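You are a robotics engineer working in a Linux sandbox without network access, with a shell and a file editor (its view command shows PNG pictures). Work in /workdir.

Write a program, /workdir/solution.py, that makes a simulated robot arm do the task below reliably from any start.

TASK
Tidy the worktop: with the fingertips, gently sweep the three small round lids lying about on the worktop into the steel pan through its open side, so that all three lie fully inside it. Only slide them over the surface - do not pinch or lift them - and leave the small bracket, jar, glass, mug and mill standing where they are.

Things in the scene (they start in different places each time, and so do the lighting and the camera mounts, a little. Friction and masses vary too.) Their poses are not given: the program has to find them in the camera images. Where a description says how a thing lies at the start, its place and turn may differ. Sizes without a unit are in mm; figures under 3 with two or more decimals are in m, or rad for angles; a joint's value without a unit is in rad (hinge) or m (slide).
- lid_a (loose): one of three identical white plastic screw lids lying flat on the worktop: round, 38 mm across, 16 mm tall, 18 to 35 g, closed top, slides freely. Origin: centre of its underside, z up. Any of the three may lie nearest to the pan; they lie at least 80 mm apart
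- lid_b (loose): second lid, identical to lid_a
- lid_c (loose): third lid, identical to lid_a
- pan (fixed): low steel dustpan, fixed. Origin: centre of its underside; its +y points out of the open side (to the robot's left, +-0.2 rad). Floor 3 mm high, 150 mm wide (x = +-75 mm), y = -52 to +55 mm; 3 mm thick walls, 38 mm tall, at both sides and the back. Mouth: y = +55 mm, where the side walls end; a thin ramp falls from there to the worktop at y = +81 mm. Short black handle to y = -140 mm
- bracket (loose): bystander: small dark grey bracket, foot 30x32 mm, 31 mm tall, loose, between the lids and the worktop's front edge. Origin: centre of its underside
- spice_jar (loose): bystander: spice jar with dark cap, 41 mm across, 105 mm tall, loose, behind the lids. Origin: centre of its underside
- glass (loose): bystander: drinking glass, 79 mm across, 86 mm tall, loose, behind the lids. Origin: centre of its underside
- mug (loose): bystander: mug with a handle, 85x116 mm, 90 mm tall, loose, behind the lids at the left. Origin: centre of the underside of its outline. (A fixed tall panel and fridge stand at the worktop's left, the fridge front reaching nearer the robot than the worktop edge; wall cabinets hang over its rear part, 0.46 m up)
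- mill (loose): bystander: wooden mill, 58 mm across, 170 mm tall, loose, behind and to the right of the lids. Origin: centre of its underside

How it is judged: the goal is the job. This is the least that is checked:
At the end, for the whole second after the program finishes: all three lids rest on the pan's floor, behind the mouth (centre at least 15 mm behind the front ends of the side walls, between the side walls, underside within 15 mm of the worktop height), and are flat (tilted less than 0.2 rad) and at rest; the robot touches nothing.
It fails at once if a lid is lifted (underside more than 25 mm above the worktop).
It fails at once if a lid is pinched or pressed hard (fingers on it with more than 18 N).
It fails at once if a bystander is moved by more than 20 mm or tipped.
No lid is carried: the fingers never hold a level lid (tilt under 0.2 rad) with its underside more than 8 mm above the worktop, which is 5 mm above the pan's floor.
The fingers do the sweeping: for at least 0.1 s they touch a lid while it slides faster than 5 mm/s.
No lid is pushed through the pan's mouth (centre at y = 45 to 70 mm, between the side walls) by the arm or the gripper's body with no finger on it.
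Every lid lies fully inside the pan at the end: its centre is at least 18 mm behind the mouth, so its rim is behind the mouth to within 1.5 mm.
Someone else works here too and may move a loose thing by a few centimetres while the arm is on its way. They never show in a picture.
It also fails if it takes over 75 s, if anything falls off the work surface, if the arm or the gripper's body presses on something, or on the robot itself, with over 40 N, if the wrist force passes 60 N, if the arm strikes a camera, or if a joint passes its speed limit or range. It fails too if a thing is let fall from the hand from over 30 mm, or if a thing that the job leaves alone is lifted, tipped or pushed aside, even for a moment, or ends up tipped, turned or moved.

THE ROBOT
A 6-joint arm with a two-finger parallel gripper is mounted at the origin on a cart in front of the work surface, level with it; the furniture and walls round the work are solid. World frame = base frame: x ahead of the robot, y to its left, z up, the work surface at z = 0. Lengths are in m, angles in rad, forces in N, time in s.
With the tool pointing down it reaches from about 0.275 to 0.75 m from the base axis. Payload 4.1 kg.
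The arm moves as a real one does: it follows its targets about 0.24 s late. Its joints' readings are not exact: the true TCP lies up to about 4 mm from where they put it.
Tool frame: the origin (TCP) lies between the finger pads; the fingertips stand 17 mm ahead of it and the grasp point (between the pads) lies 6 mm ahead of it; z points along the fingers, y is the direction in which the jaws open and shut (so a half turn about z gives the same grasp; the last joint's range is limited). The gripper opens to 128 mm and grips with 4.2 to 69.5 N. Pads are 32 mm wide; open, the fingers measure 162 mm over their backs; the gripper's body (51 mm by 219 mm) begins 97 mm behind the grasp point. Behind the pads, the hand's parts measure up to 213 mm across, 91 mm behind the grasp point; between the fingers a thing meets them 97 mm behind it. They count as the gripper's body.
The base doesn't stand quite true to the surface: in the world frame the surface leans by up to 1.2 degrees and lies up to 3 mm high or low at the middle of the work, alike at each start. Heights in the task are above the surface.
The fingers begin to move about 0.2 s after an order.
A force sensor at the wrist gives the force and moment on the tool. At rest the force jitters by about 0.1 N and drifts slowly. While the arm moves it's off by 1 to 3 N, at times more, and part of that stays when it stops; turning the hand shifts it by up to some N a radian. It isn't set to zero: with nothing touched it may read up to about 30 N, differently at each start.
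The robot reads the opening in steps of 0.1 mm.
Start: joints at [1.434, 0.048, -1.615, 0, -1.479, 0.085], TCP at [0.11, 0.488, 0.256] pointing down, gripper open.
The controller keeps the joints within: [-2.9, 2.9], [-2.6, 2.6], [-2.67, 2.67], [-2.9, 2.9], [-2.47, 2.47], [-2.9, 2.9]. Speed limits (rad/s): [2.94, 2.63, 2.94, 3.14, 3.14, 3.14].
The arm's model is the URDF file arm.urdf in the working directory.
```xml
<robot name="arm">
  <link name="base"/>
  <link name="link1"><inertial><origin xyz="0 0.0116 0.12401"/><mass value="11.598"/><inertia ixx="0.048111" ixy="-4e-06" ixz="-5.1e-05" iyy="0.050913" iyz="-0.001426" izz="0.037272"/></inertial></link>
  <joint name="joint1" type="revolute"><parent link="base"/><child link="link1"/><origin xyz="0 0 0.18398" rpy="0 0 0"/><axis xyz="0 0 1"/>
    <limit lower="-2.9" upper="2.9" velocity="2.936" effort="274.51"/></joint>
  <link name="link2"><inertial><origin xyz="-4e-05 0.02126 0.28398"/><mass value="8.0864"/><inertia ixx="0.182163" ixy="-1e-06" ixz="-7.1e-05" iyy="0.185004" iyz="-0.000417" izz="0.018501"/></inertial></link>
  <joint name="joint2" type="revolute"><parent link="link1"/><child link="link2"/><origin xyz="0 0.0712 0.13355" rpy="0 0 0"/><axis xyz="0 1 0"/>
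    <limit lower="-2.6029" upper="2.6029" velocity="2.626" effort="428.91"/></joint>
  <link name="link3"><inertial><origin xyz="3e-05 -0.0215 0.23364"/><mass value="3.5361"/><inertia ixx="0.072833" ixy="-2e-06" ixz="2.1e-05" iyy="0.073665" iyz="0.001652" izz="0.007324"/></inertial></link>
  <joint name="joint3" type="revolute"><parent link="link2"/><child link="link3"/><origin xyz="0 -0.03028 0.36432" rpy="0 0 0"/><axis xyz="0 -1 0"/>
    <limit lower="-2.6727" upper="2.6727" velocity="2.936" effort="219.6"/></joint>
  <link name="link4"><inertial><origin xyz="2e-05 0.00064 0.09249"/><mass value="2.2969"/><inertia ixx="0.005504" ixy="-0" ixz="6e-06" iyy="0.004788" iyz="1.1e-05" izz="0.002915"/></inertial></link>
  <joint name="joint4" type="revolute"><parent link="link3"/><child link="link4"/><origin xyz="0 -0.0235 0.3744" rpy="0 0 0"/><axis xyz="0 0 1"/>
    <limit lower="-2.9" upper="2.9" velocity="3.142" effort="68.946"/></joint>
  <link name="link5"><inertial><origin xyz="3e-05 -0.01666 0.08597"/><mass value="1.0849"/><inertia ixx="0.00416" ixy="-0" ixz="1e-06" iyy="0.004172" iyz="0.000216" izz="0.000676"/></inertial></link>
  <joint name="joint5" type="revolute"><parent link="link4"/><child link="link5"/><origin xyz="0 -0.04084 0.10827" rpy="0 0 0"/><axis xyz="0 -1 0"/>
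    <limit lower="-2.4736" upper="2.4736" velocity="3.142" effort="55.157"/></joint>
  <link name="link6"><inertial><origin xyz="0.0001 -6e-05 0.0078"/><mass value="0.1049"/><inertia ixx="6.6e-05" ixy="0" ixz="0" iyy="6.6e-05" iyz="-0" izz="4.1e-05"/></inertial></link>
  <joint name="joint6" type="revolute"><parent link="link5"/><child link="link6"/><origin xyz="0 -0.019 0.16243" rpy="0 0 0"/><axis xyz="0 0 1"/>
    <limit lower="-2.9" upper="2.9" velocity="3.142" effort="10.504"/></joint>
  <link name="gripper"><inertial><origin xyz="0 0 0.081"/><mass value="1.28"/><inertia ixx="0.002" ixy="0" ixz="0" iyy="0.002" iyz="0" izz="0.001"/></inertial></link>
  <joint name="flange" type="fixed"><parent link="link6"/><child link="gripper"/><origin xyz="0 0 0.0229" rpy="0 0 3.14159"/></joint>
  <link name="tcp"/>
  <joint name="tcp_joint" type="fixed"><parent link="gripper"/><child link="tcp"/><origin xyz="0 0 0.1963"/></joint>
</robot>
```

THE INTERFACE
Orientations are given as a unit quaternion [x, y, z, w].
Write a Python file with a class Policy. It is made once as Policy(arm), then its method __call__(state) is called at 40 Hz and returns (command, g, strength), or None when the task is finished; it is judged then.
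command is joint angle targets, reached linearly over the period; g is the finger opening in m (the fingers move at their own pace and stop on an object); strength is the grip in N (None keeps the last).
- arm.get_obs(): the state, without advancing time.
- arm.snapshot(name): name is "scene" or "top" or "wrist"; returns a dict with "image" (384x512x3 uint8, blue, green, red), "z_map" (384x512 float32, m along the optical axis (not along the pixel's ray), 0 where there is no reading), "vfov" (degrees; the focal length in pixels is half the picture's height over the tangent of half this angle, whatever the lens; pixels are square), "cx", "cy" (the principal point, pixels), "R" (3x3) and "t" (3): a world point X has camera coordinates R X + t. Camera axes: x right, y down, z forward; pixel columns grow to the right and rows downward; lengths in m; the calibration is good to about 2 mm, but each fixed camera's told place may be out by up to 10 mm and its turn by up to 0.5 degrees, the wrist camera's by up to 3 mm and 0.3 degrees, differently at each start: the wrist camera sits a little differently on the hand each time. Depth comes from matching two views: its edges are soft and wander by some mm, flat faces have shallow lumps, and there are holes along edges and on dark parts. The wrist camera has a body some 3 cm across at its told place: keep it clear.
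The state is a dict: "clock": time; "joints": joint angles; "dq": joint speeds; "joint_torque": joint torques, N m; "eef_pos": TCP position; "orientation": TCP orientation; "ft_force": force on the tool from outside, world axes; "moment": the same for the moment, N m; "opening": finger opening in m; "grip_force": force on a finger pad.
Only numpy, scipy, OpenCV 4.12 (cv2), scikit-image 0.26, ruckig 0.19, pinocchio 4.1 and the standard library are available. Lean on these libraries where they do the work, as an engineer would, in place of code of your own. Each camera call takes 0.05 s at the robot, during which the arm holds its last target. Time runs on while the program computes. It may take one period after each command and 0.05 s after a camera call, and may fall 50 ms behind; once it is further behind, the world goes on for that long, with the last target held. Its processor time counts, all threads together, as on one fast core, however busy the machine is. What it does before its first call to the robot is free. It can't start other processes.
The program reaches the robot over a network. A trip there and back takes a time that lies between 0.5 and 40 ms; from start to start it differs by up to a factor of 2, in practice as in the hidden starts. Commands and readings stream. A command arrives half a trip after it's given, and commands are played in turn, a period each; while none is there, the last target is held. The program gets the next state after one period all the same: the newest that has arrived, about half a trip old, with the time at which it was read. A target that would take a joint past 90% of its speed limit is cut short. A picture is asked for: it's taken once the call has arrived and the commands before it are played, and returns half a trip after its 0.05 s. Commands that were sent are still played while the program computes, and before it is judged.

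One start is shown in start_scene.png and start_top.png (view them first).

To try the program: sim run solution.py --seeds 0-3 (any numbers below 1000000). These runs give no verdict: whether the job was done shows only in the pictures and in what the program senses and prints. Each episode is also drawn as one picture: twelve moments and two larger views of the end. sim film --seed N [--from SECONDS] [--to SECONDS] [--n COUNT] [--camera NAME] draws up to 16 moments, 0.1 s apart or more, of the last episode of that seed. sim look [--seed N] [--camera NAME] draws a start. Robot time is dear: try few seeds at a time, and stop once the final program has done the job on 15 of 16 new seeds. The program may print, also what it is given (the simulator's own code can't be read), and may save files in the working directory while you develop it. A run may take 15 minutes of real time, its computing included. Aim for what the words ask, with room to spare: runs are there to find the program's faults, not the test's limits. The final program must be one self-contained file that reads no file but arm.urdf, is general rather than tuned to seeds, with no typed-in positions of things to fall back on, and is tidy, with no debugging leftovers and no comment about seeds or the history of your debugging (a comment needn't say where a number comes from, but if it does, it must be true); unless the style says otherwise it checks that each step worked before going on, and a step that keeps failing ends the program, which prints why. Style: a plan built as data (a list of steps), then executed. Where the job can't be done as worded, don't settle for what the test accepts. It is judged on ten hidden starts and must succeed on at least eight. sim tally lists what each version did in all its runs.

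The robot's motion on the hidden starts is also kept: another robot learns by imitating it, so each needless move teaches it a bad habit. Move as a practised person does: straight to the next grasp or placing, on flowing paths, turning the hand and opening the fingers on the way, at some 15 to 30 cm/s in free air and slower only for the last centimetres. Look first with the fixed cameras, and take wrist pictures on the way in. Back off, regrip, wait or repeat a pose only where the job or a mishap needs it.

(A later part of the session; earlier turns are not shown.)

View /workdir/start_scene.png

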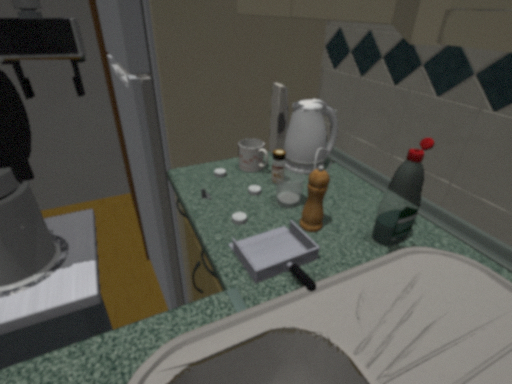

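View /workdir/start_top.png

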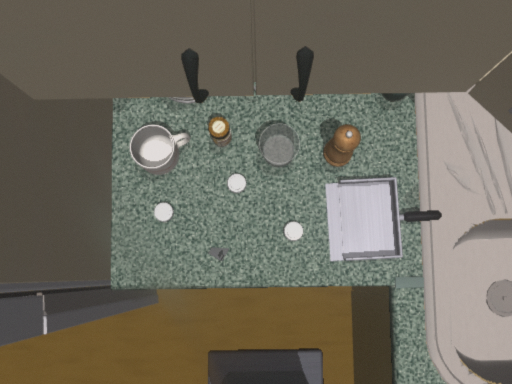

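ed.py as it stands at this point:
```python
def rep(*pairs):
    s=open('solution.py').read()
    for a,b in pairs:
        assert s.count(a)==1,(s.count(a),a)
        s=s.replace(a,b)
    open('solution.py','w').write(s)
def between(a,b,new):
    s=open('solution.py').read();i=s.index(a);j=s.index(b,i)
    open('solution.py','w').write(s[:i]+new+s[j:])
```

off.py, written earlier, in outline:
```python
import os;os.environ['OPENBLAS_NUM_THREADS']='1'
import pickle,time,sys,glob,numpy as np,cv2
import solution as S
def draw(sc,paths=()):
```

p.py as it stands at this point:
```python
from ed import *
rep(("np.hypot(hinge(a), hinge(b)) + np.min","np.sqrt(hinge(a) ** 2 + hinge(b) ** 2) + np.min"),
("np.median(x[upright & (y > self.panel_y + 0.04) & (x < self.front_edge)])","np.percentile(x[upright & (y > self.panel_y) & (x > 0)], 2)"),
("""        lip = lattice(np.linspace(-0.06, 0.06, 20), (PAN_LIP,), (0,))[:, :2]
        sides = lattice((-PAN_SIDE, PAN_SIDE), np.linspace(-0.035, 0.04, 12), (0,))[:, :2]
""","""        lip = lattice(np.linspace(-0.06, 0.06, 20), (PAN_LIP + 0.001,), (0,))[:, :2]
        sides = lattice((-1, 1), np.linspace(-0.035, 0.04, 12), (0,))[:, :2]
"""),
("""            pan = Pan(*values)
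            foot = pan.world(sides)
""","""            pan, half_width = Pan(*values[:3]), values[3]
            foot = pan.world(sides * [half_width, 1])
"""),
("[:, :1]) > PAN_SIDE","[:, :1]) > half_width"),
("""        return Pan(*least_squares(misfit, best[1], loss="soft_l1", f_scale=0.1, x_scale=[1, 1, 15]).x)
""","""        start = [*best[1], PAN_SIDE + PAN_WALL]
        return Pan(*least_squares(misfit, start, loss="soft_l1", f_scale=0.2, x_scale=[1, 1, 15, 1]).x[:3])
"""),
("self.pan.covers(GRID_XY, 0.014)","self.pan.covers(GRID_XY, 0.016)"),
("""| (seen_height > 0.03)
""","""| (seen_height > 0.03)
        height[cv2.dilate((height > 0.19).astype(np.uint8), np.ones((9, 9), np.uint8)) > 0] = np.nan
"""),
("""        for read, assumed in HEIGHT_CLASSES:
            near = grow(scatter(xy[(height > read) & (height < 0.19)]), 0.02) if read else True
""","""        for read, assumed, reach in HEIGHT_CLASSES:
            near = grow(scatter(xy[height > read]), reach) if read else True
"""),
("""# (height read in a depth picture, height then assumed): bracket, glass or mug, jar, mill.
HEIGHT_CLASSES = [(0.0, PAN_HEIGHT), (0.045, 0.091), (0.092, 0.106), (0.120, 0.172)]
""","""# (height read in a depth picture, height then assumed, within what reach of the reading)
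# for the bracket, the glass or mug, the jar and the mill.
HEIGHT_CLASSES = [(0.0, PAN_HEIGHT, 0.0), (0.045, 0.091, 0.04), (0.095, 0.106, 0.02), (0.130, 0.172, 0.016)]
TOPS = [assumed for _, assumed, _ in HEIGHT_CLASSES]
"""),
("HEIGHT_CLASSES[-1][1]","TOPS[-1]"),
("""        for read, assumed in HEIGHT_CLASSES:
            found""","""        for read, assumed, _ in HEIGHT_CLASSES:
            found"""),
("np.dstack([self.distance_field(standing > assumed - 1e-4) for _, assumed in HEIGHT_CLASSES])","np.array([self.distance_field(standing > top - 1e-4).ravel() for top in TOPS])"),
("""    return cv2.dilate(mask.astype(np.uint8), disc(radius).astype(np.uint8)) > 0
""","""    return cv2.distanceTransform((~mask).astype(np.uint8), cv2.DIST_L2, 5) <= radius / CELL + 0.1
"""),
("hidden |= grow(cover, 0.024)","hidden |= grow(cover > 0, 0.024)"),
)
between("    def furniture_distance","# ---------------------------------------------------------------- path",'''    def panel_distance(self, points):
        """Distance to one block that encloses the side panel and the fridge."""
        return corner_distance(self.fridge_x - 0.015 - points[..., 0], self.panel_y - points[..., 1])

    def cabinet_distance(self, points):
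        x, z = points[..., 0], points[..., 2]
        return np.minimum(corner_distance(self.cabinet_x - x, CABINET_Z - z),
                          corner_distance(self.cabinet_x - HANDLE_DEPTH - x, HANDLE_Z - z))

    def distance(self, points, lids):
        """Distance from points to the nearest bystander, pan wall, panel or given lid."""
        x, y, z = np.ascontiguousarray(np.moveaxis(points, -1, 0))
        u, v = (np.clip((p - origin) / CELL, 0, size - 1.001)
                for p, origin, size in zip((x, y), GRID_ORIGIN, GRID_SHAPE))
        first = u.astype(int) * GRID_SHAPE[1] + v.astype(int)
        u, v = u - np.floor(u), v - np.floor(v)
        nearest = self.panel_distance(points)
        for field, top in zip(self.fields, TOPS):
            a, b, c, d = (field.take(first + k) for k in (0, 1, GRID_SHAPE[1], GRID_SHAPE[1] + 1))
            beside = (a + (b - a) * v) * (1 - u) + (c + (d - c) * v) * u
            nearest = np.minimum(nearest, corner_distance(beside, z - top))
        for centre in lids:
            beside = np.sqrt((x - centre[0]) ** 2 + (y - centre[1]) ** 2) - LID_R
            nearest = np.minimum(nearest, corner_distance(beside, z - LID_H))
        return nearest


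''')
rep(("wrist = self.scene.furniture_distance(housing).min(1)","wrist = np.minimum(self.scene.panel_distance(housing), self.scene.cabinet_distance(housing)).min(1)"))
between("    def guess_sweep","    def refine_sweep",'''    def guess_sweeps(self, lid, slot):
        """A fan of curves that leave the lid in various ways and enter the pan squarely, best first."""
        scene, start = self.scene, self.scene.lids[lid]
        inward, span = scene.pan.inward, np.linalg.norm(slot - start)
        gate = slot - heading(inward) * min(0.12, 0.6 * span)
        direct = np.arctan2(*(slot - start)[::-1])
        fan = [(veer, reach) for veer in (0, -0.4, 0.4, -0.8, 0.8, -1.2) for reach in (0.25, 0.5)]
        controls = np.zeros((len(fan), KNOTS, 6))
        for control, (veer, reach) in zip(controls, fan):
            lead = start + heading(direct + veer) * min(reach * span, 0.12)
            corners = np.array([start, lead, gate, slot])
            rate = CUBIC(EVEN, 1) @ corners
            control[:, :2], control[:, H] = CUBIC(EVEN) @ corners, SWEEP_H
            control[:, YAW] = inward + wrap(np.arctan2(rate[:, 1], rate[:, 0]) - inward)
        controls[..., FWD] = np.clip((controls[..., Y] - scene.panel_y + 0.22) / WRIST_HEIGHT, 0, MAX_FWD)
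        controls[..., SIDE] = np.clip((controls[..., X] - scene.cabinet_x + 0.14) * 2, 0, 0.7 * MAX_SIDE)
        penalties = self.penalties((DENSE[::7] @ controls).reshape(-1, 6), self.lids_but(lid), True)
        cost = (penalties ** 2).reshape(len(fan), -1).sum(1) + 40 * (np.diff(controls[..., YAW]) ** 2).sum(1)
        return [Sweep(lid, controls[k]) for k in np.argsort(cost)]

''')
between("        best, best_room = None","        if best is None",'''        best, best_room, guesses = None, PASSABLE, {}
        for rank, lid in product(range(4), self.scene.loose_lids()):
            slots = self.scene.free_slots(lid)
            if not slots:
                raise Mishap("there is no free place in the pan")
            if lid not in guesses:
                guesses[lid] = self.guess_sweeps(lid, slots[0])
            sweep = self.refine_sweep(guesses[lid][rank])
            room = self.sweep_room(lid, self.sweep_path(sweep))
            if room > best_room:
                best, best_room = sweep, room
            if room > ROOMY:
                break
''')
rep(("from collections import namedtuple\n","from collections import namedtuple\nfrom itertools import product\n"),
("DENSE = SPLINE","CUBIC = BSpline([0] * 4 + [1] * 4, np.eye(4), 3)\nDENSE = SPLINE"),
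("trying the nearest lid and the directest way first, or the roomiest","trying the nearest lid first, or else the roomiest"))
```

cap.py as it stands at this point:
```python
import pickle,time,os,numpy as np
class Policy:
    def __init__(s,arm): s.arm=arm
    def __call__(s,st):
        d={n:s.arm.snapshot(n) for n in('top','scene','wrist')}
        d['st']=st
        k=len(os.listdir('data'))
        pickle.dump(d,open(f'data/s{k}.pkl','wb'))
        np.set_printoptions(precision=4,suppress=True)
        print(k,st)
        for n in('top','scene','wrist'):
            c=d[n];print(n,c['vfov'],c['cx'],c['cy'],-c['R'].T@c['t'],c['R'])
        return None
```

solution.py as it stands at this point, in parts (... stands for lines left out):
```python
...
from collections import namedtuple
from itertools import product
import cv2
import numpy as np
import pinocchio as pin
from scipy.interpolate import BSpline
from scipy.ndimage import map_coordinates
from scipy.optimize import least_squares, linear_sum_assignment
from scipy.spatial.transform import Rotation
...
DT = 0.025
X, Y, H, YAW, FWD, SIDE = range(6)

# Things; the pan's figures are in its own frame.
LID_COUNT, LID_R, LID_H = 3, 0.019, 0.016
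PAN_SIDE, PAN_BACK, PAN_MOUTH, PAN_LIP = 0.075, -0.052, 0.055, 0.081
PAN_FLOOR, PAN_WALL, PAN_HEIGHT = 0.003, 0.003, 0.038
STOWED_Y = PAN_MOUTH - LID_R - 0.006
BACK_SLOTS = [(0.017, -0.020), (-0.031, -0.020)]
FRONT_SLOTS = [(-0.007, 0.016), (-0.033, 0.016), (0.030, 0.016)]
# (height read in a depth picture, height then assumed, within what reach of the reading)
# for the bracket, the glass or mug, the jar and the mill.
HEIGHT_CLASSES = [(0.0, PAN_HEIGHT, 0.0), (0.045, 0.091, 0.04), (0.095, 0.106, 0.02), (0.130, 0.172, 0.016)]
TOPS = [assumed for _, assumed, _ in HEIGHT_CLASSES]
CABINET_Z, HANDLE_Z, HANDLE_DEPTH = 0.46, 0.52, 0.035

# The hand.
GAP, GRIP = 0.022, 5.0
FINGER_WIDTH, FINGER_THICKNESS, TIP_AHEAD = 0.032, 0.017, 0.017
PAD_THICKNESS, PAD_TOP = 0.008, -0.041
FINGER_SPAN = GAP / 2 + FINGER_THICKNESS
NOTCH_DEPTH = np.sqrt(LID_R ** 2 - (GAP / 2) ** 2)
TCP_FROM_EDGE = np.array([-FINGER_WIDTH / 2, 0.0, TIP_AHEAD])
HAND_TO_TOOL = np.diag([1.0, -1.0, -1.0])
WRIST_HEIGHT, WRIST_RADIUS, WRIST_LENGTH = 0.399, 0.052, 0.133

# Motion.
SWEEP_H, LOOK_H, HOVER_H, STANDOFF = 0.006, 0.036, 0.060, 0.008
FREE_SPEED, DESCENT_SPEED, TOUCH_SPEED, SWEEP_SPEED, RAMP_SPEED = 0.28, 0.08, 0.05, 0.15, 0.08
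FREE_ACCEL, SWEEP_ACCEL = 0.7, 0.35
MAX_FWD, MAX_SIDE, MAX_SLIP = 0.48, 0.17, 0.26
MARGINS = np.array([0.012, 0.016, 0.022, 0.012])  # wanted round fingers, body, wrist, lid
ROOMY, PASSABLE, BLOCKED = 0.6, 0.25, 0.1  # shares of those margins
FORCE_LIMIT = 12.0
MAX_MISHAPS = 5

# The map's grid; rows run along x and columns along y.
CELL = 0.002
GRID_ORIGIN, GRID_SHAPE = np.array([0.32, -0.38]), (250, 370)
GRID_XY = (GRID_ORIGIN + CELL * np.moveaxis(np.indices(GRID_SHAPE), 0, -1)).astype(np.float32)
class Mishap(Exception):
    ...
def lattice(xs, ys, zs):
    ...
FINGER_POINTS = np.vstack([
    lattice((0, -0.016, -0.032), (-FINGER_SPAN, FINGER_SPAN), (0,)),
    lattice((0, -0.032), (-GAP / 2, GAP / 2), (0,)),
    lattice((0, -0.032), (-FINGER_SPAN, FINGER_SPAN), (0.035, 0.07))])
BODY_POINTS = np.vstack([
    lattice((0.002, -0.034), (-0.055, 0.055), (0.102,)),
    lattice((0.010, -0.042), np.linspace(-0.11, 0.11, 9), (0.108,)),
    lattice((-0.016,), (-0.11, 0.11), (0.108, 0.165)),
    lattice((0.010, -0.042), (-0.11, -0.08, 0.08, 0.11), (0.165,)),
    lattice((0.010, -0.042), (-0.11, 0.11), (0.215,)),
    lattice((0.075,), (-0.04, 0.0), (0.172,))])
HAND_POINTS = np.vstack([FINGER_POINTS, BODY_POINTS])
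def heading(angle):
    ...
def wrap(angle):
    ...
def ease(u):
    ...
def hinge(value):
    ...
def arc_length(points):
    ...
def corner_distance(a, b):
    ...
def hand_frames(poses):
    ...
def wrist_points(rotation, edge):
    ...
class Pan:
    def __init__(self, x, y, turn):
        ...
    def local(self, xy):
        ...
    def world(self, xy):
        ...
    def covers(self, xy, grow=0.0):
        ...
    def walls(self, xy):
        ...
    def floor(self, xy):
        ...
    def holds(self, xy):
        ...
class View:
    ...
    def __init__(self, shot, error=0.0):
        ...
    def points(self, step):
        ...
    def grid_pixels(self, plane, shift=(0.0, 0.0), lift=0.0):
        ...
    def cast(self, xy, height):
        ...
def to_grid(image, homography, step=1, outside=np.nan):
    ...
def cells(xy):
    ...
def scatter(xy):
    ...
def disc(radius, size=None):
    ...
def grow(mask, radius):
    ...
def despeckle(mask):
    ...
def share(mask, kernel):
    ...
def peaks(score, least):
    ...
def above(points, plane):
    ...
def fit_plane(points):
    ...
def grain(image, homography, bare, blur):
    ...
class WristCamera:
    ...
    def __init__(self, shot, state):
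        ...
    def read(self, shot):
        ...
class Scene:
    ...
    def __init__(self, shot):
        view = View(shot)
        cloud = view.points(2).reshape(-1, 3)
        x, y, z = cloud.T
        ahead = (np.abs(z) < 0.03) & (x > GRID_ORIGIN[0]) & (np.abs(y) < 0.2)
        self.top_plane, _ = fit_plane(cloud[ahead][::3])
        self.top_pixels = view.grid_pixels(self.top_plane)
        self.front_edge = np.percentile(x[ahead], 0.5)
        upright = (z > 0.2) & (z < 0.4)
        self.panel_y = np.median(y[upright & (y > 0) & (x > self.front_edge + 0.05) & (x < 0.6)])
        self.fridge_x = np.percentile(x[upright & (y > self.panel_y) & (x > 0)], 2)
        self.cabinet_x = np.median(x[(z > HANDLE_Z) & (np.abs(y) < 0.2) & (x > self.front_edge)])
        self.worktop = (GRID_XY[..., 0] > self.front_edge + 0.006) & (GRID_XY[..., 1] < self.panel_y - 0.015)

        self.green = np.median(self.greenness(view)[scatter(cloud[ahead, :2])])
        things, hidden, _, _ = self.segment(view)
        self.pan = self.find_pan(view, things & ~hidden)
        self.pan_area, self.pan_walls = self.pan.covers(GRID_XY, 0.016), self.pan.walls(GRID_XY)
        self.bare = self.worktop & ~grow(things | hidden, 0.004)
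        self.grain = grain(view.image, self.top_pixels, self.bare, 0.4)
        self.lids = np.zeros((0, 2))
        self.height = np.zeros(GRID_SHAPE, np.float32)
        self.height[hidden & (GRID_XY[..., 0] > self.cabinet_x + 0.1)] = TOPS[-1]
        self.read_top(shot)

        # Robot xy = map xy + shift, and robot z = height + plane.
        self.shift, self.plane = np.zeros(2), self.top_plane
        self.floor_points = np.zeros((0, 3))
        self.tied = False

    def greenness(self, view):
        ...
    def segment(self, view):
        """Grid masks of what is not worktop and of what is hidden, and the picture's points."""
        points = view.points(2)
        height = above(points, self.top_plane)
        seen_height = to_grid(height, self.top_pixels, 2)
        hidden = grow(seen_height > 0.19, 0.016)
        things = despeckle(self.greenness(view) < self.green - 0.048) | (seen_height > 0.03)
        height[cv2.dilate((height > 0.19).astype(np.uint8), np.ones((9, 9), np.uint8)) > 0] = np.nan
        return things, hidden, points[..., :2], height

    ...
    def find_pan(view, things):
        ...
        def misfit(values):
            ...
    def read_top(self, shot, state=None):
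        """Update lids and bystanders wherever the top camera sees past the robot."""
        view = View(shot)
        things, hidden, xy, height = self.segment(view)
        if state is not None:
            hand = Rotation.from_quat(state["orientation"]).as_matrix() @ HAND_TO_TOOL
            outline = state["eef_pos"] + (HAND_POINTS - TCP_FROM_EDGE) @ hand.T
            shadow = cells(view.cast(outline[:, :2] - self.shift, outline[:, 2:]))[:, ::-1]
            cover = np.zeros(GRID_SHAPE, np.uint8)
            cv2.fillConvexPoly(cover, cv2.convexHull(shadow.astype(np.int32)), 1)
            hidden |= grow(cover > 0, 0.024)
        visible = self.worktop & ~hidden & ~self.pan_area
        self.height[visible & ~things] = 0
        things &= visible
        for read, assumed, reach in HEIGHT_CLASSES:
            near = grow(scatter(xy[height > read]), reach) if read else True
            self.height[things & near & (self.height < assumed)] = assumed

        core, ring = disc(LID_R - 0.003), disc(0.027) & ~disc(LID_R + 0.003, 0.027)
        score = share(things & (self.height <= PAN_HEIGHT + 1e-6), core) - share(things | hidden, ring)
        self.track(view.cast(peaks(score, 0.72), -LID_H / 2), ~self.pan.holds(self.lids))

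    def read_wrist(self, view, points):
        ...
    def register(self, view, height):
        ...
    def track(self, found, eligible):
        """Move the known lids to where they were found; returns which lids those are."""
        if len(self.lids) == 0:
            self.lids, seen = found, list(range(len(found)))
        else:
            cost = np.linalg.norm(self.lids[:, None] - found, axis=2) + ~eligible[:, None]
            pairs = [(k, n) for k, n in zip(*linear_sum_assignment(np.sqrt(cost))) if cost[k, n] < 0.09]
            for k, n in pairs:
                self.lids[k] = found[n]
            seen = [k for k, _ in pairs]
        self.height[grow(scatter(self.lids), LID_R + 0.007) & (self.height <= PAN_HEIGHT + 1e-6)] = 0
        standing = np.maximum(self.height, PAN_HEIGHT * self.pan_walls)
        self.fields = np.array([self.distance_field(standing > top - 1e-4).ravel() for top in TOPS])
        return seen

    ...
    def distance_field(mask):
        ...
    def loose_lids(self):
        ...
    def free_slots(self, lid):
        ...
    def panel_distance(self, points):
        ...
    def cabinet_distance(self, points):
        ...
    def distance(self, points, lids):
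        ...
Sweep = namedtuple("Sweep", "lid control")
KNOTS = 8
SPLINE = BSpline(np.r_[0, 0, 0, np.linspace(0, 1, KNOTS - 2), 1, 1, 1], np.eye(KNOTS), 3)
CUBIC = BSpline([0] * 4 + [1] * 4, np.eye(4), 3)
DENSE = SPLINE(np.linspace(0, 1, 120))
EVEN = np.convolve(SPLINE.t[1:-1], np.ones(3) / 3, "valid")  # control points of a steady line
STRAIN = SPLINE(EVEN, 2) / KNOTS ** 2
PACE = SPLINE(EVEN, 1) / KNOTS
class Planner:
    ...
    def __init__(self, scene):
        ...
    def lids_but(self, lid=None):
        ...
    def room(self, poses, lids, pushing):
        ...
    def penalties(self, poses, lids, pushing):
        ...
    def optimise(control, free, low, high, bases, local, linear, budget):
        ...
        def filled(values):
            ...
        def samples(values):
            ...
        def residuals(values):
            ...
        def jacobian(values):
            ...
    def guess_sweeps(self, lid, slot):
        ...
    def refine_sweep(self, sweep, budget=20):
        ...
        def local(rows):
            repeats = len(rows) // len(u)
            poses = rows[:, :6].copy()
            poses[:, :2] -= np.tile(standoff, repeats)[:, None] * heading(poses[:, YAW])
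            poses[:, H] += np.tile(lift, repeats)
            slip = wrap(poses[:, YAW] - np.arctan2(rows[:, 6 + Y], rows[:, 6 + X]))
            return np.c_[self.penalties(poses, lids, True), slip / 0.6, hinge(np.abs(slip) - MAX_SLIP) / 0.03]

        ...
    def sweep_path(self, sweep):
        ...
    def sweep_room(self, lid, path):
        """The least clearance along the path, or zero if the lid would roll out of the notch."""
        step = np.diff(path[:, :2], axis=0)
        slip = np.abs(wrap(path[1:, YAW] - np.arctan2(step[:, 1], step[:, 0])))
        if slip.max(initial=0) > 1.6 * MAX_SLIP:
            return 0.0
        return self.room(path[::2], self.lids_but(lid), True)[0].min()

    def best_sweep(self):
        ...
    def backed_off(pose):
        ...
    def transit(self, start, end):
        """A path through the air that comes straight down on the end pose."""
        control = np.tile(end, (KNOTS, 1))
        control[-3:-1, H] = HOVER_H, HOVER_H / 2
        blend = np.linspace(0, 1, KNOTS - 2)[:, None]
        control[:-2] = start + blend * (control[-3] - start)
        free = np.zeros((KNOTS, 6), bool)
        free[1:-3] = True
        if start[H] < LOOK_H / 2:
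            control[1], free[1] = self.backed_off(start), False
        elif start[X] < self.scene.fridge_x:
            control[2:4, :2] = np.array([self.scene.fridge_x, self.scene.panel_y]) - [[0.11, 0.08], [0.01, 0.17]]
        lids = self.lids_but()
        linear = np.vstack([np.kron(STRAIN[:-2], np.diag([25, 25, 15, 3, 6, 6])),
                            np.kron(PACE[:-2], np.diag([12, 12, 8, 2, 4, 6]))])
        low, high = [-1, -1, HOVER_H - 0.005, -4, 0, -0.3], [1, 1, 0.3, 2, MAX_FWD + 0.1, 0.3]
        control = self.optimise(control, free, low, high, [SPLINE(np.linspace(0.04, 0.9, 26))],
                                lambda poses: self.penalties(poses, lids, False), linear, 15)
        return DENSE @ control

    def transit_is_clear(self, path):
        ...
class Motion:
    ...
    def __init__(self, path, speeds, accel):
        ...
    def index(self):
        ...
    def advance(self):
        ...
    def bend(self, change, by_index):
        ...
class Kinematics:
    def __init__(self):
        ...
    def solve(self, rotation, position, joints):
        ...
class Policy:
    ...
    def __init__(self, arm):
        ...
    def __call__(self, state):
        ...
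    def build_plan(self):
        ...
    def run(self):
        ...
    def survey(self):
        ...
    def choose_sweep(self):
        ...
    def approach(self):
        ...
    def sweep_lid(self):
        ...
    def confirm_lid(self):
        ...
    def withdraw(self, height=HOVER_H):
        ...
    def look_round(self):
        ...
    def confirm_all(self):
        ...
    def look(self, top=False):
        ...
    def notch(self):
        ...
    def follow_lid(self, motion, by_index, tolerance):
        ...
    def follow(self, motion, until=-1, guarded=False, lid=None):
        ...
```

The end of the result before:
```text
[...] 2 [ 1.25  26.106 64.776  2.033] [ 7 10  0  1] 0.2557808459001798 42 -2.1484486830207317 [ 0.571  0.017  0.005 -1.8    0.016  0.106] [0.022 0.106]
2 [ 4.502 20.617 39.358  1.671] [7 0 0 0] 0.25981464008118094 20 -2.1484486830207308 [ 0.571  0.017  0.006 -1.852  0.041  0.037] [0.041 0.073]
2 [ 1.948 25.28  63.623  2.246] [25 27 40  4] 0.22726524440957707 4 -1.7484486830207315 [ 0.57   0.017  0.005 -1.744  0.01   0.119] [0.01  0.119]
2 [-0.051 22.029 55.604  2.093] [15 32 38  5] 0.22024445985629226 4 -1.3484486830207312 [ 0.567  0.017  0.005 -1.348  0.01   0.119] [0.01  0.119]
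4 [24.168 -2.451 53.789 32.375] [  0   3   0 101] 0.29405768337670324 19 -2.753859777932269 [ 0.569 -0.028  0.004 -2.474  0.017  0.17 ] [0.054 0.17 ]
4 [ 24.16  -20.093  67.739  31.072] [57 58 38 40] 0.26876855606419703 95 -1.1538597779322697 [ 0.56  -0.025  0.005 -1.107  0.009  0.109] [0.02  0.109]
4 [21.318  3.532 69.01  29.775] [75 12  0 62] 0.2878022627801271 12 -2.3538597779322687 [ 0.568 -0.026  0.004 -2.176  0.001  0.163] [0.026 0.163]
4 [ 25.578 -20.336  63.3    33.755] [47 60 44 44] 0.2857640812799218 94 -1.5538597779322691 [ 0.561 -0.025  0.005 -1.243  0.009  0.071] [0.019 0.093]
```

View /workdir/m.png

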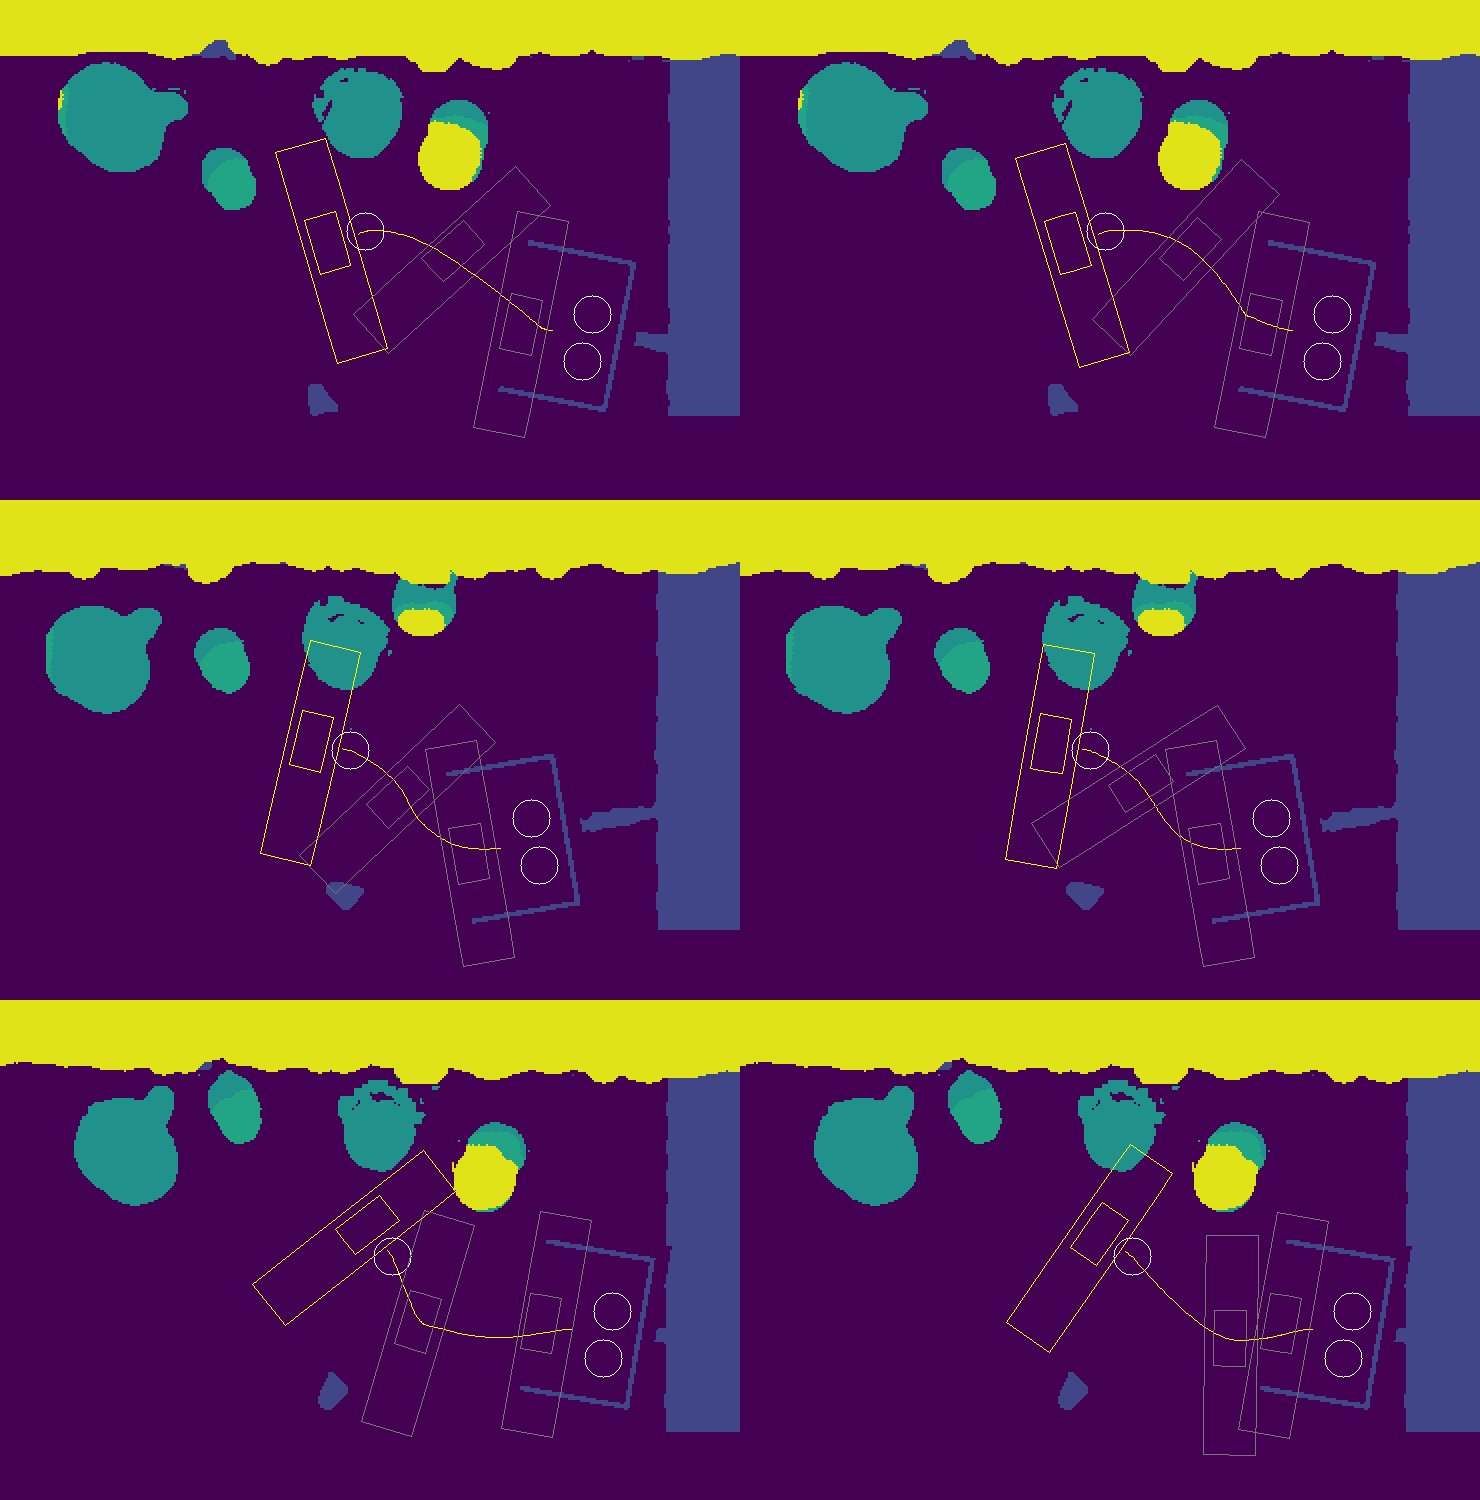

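```bash
cd /workdir; cat > p.py <<'E'
from ed import *
rep(("GAP, GRIP = 0.022, 5.0","GAP, GRIP = 0.027, 5.0"),
("0.48, 0.17, 0.26","0.48, 0.17, 0.52"),
("1.6 * MAX_SLIP","MAX_SLIP + 0.12"),
("slip / 0.6,","slip / 0.7,"),
("[(0.017, -0.020), (-0.031, -0.020)]","[(0.018, -0.020), (-0.029, -0.020)]"),
("[(-0.007, 0.016), (-0.033, 0.016), (0.030, 0.016)]","[(-0.006, 0.016), (-0.030, 0.016), (0.030, 0.016)]"),
("        self.height[grow(scatter(self.lids), LID_R + 0.007) & (self.height <= PAN_HEIGHT + 1e-6)] = 0\n","        self.height[grow(scatter(self.lids), LID_R + 0.007)] = 0\n"),
("share(things & (self.height <= PAN_HEIGHT + 1e-6), core)","share(things & ~tall, core)"),
("        things, hidden, xy, height = self.segment(view)\n","        things, tall, hidden, xy, height = self.segment(view)\n"),
("things, hidden, _, _ = self","things, _, hidden, _, _ = self"),
("of what is not worktop and of what is hidden, and the picture's points.","of what is not worktop, is taller than a lid and is hidden; points and their heights."),
("hidden = grow(seen_height > 0.19, 0.016)","tall, hidden = seen_height > 0.03, grow(seen_height > 0.19, 0.016)"),
("| (seen_height > 0.03)","| tall"),
("return things, hidden, points","return things, tall, hidden, points"),
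("for veer in (0, -0.4, 0.4, -0.8, 0.8, -1.2) for reach in (0.25, 0.5)]","for veer in (0, -0.4, 0.4, -0.8, 0.8, -1.2) for reach in (0.3, 0.6)]"),
("""            control[:, YAW] = inward + wrap(np.arctan2(rate[:, 1], rate[:, 0]) - inward)
""","""            course = wrap(np.arctan2(rate[:, 1], rate[:, 0]) - inward)
            control[:, YAW] = inward + course - np.clip(0.6 * course, -MAX_SLIP, MAX_SLIP)
"""),
("0, 0.7 * MAX_SIDE)","0, MAX_SIDE)"),
("cost = (penalties ** 2).reshape(len(fan), -1).sum(1) + 40 * (np.diff(controls[..., YAW]) ** 2).sum(1)","cost = penalties.reshape(len(fan), -1).max(1) + np.abs(np.diff(controls[..., YAW])).sum(1)"),
)
E
python3 p.py; python3 off.py | cut -c1-170; sed -i '/print/d;/for n in(.top.,.scene.,.wrist.):$/d' cap.py; sed -i "s#f'data/s{k}.pkl'#f'data/t{os.getpid()}_{time.time_ns()}_{np.random.randint(1e9)}_{d[\"top\"][\"t\"][0]:.5f}.pkl'#" cap.py; cat cap.py; sim run cap.py --seeds 100-129 | tail -2; ls data | wc -l
```

```text
data/s0.pkl 0.416 [ 0.471  0.089  0.585  0.199  0.588 -0.006] [ 0.492 -0.21 ] -0.20046859892892654 [0.396 0.319 0.336 0.646]
 lid 2 0.101 0.046 [24.1   14.646 63.925 10.597] [ 6.181 21.045 51.38 ] start [ 0.591  0.001  0.004 -2.033  0.001  0.167] maxlean [0.005 0.169] maxh 0.24
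 lid 0 0.035 0.034 [11.042 28.493 53.724 10.763] [ 6.34  16.026 53.724] start [ 0.471  0.097  0.006 -1.538  0.01  -0.   ] maxlean [0.01 0.  ] maxh 0.069
 lid 1 0.044 0.018 [16.534 13.642 21.84  33.616] [ 8.175 17.501 21.84 ] start [ 0.588  0.206  0.004 -1.911  0.27   0.135] maxlean [0.27  0.135] maxh 0.072
data/s1.pkl 0.2 [ 0.457  0.191  0.583  0.03   0.533 -0.053] [ 0.504 -0.239] 0.03496013902975004 [0.388 0.313 0.324 0.641]
 lid 2 0.065 0.028 [20.781 15.558 62.92  11.089] [ 6.273  3.425 32.463] start [ 0.535 -0.046  0.006 -1.81   0.     0.003] maxlean [0.041 0.077] maxh 0.24
 lid 1 0.061 0.023 [12.754 17.69  42.939 11.446] [ 7.021 14.86  25.047] start [ 0.587  0.037  0.005 -2.064  0.096  0.051] maxlean [0.096 0.051] maxh 0.072
 lid 0 0.036 0.015 [11.572 28.276 23.046 23.325] [ 8.081 51.093 23.046] start [ 0.456  0.199  0.006 -1.422  0.211 -0.   ] maxlean [0.211 0.   ] maxh 0.072
data/s2.pkl 0.154 [ 0.467 -0.016  0.501  0.235  0.569  0.009] [ 0.481 -0.155] 0.17327071611111466 [0.383 0.328 0.322 0.635]
 lid 0 0.074 0.047 [11.024 48.646 77.159 10.995] [ 6.751 13.36  44.469] start [ 0.471 -0.009  0.006 -1.999  0.056 -0.   ] maxlean [0.056 0.   ] maxh 0.24
 lid 2 0.057 0.023 [11.81  24.124 47.711 10.897] [ 6.468 24.394 24.959] start [ 0.574  0.016  0.005 -2.167  0.03   0.093] maxlean [0.03  0.093] maxh 0.072
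 lid 1 0.052 0.019 [11.806 20.928 21.905 26.55 ] [ 8.661 20.928 21.905] start [ 0.501  0.243  0.006 -1.553  0.283  0.025] maxlean [0.283 0.035] maxh 0.072
data/s3.pkl 0.116 [ 0.458  0.187  0.509  0.008  0.484 -0.055] [ 0.547 -0.225] -0.16831460190851022 [0.396 0.321 0.333 0.646]
 lid 2 0.053 0.029 [11.583 32.692 54.756 10.894] [ 6.288  8.363 37.497] start [ 0.479 -0.049  0.006 -0.79   0.001  0.   ] maxlean [0.003 0.001] maxh 0.24
 lid 1 0.041 0.023 [23.895 15.269 21.027 10.693] [ 6.305 31.133 37.426] start [ 0.506  0.016  0.006 -1.296  0.005  0.001] maxlean [0.047 0.043] maxh 0.072
 lid 0 0.033 0.038 [29.989 17.419 22.08  40.076] [ 7.779 14.833 20.716] start [ 0.456  0.195  0.006 -1.276  0.178 -0.001] maxlean [0.178 0.051] maxh 0.071
data/s4.pkl 0.122 [ 0.547  0.155  0.563 -0.033  0.575  0.089] [ 0.495 -0.23 ] -0.17597735427422667 [0.382 0.322 0.321 0.635]
 lid 1 0.088 0.055 [24.187 15.023 61.435 10.822] [ 6.189  7.895 56.331] start [ 0.567 -0.026  0.004 -2.068  0.     0.156] maxlean [0.032 0.166] maxh 0.24
 lid 2 0.044 0.049 [11.686 15.206 48.906 10.629] [ 6.583 14.628 24.582] start [ 0.58   0.096  0.005 -2.214  0.049  0.111] maxlean [0.049 0.111] maxh 0.083
 lid 0 0.042 0.038 [26.723 15.194 21.983 38.609] [ 6.972 14.343 21.983] start [ 0.549  0.162  0.006 -1.834  0.085 -0.004] maxlean [0.085 0.082] maxh 0.072
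data/s5.pkl 0.146 [ 0.484  0.019  0.559  0.12   0.526 -0.075] [ 0.531 -0.215] -0.09019933030914262 [0.39  0.32  0.33  0.642]
 lid 2 0.031 0.032 [12.623 23.08  65.929 10.486] [ 6.298  5.771 33.175] start [ 0.528 -0.068  0.006 -1.767  0.003  0.   ] maxlean [0.003 0.   ] maxh 0.24
 lid 0 0.060 0.027 [18.084 14.646 52.885 10.253] [ 6.332 33.292 50.796] start [ 0.481  0.027  0.006 -1.255  0.008 -0.001] maxlean [0.249 0.165] maxh 0.072
 lid 1 0.055 0.023 [31.906 14.909 28.693 45.049] [ 6.487 14.909 28.693] start [ 0.56   0.128  0.005 -1.695  0.031  0.075] maxlean [0.038 0.075] maxh 0.072
import pickle,time,os,numpy as np
class Policy:
    def __init__(s,arm): s.arm=arm
    def __call__(s,st):
        d={n:s.arm.snapshot(n) for n in('top','scene','wrist')}
        d['st']=st
        k=len(os.listdir('data'))
        pickle.dump(d,open(f'data/t{os.getpid()}_{time.time_ns()}_{np.random.randint(1e9)}_{d["top"]["t"][0]:.5f}.pkl','wb'))
        return None
  peaks (forces smoothed over 0.04 s; joint_speed as a share of its limit): {'wrist_N': 0.03, 'joint_speed': 0.0}
30 run
36
```

```bash
cd /workdir; python3 - <<'E'
from ed import *
rep(("""        control = self.optimise(control, free, low, high, [SPLINE(np.linspace(0.04, 0.9, 26))],
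""","""        samples = SPLINE(np.linspace(0.04, 0.9, 20 + int(40 * arc_length(control[:, :3])[-1])))
        control = self.optimise(control, free, low, high, [samples],
"""))
E
cat > v7.py <<'E'
from off import *
ims=[]
for f in sorted(glob.glob('data/t*.pkl')):
    d=pickle.load(open(f,'rb'))
    try: sc=S.Scene(d['top'])
    except S.Mishap as e: print(f,e);continue
    t=time.process_time();p,w=episode(sc,False)
    print(len(ims),round(w,2),round(time.process_time()-t,2),sc.lids.ravel(),sc.pan.origin,np.array([sc.pan.inward+np.pi/2,sc.front_edge,sc.panel_y,sc.fridge_x,sc.cabinet_x]),S.WristCamera(d['wrist'],d['st']).error*1e3)
    ims.append(cv2.resize(draw(sc,p),None,fx=.55,fy=.55,interpolation=cv2.INTER_AREA))
ims+=[ims[0]*0]*(30-len(ims))
cv2.imwrite('m.png',np.vstack([np.hstack(ims[i:i+5]) for i in range(0,30,5)]))
E
python3 v7.py
```

View /workdir/m.png

```text
0 0.9 0.26 [ 0.472  0.066  0.525  0.154  0.546 -0.081] [ 0.49  -0.221] [-0.181  0.385  0.306  0.322  0.638] [-0.988  2.174  2.173]
1 0.95 0.21 [ 0.475  0.163  0.502 -0.052  0.562  0.082] [ 0.509 -0.206] [0.046 0.392 0.318 0.326 0.639] [-0.401  1.61   0.21 ]
2 0.9 0.27 [ 0.559 -0.062  0.504  0.247  0.486 -0.007] [ 0.495 -0.206] [0.144 0.393 0.335 0.329 0.64 ] [0.601 1.603 1.849]
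3 0.91 0.33 [ 0.548 -0.053  0.562  0.083  0.546  0.22 ] [ 0.505 -0.21 ] [-0.079  0.397  0.324  0.334  0.647] [-1.051 -1.266  2.973]
4 0.88 0.26 [ 0.501  0.173  0.531 -0.019  0.542  0.067] [ 0.519 -0.226] [-0.144  0.38   0.322  0.317  0.633] [-1.444  1.697  0.326]
5 0.88 0.42 [ 0.477  0.121  0.499  0.008  0.53  -0.066] [ 0.521 -0.198] [-0.007  0.4    0.331  0.339  0.647] [ 2.044  0.16  -0.22 ]
6 0.89 0.33 [ 0.553 -0.043  0.538  0.056  0.526  0.178] [ 0.488 -0.217] [-0.018  0.389  0.314  0.334  0.64 ] [-0.015  0.209 -0.089]
7 0.94 0.27 [ 0.447  0.184  0.477 -0.082  0.461  0.033] [ 0.471 -0.247] [0.085 0.391 0.314 0.329 0.642] [-0.061  0.352  3.327]
8 0.85 0.42 [ 0.543 -0.05   0.559  0.198  0.562  0.023] [ 0.519 -0.219] [-0.064  0.389  0.315  0.332  0.646] [-0.693  1.688  2.646]
9 0.87 0.3 [ 0.457  0.108  0.465 -0.058  0.499  0.054] [ 0.482 -0.218] [-0.059  0.384  0.308  0.322  0.638] [ 2.085 -0.013 -0.188]
10 0.78 0.35 [ 0.438 -0.002  0.499 -0.057  0.506  0.118] [ 0.493 -0.235] [0.007 0.372 0.318 0.314 0.628] [-0.699  2.229  0.386]
there is no clear way to sweep any of the remaining lids
11 -2 0.81 [ 0.489 -0.038  0.45   0.11   0.568 -0.115] [ 0.48  -0.248] [0.054 0.391 0.31  0.334 0.642] [-0.136  0.969  0.884]
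12 0.89 0.31 [ 0.508  0.077  0.508 -0.042  0.547  0.206] [ 0.477 -0.216] [-0.188  0.391  0.331  0.33   0.64 ] [0.969 0.37  0.621]
13 0.93 0.19 [ 0.478 -0.093  0.51   0.195  0.535  0.012] [ 0.499 -0.225] [0.039 0.4   0.323 0.338 0.647] [-0.492 -2.12   0.565]
14 0.72 0.29 [ 0.491 -0.073  0.516  0.     0.541  0.087] [ 0.469 -0.212] [0.073 0.375 0.312 0.317 0.629] [-0.56   0.781  2.316]
15 0.87 0.22 [ 0.45  -0.039  0.475  0.159  0.542  0.088] [ 0.475 -0.219] [0.123 0.385 0.319 0.323 0.634] [-0.892 -1.453  3.768]
16 0.89 0.43 [ 0.47  -0.007  0.509  0.208  0.54  -0.031] [ 0.466 -0.219] [0.169 0.386 0.329 0.328 0.64 ] [-2.219 -2.063  0.134]
17 0.86 0.27 [ 0.512  0.035  0.533 -0.065  0.465  0.154] [ 0.516 -0.221] [-0.064  0.383  0.324  0.326  0.638] [-0.611 -1.528  2.958]
18 0.86 0.29 [ 0.502  0.013  0.565 -0.048  0.46   0.127] [ 0.522 -0.199] [-0.119  0.383  0.321  0.323  0.638] [-1.637 -0.204  1.419]
19 0.88 0.2 [ 0.495 -0.088  0.521  0.216  0.56   0.017] [ 0.514 -0.22 ] [-0.145  0.389  0.33   0.329  0.642] [0.085 3.358 0.523]
20 0.89 0.32 [ 0.509  0.128  0.571 -0.072  0.564  0.085] [ 0.503 -0.235] [0.065 0.389 0.311 0.326 0.639] [-1.845 -0.124  1.541]
21 0.92 0.29 [ 0.464  0.046  0.565  0.093  0.51  -0.098] [ 0.485 -0.244] [0.024 0.382 0.313 0.321 0.632] [ 1.057 -1.023  0.552]
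22 0.9 0.38 [ 0.503 -0.007  0.548  0.093  0.556 -0.121] [ 0.497 -0.247] [-0.119  0.378  0.316  0.318  0.636] [0.167 0.658 2.152]
23 0.87 0.36 [ 0.512 -0.001  0.56   0.185  0.573  0.11 ] [ 0.518 -0.199] [-0.124  0.396  0.327  0.333  0.644] [-0.971  0.848 -0.074]
24 0.81 0.35 [ 0.593  0.115  0.491  0.074  0.58  -0.044] [ 0.512 -0.212] [0.097 0.405 0.316 0.342 0.65 ] [-0.391  1.593  1.894]
25 0.9 0.32 [ 0.523  0.016  0.53  -0.089  0.535  0.162] [ 0.488 -0.224] [-0.128  0.382  0.319  0.321  0.636] [0.579 0.13  0.55 ]
26 0.89 0.26 [ 0.484 -0.042  0.453  0.202  0.556 -0.031] [ 0.493 -0.172] [0.185 0.393 0.318 0.331 0.646] [-1.51   0.837  0.684]
27 0.87 0.21 [ 0.477  0.04   0.546  0.145  0.458 -0.069] [ 0.481 -0.228] [0.16  0.395 0.325 0.333 0.639] [-1.276  0.819  2.192]
28 0.85 0.67 [ 0.488  0.057  0.494 -0.016  0.553  0.195] [ 0.519 -0.208] [-0.034  0.389  0.317  0.326  0.64 ] [ 1.005 -1.357  1.534]
29 0.87 0.31 [ 0.488  0.142  0.56   0.05   0.554 -0.056] [ 0.473 -0.244] [0.159 0.385 0.322 0.32  0.638] [-1.581  1.325  2.192]
```

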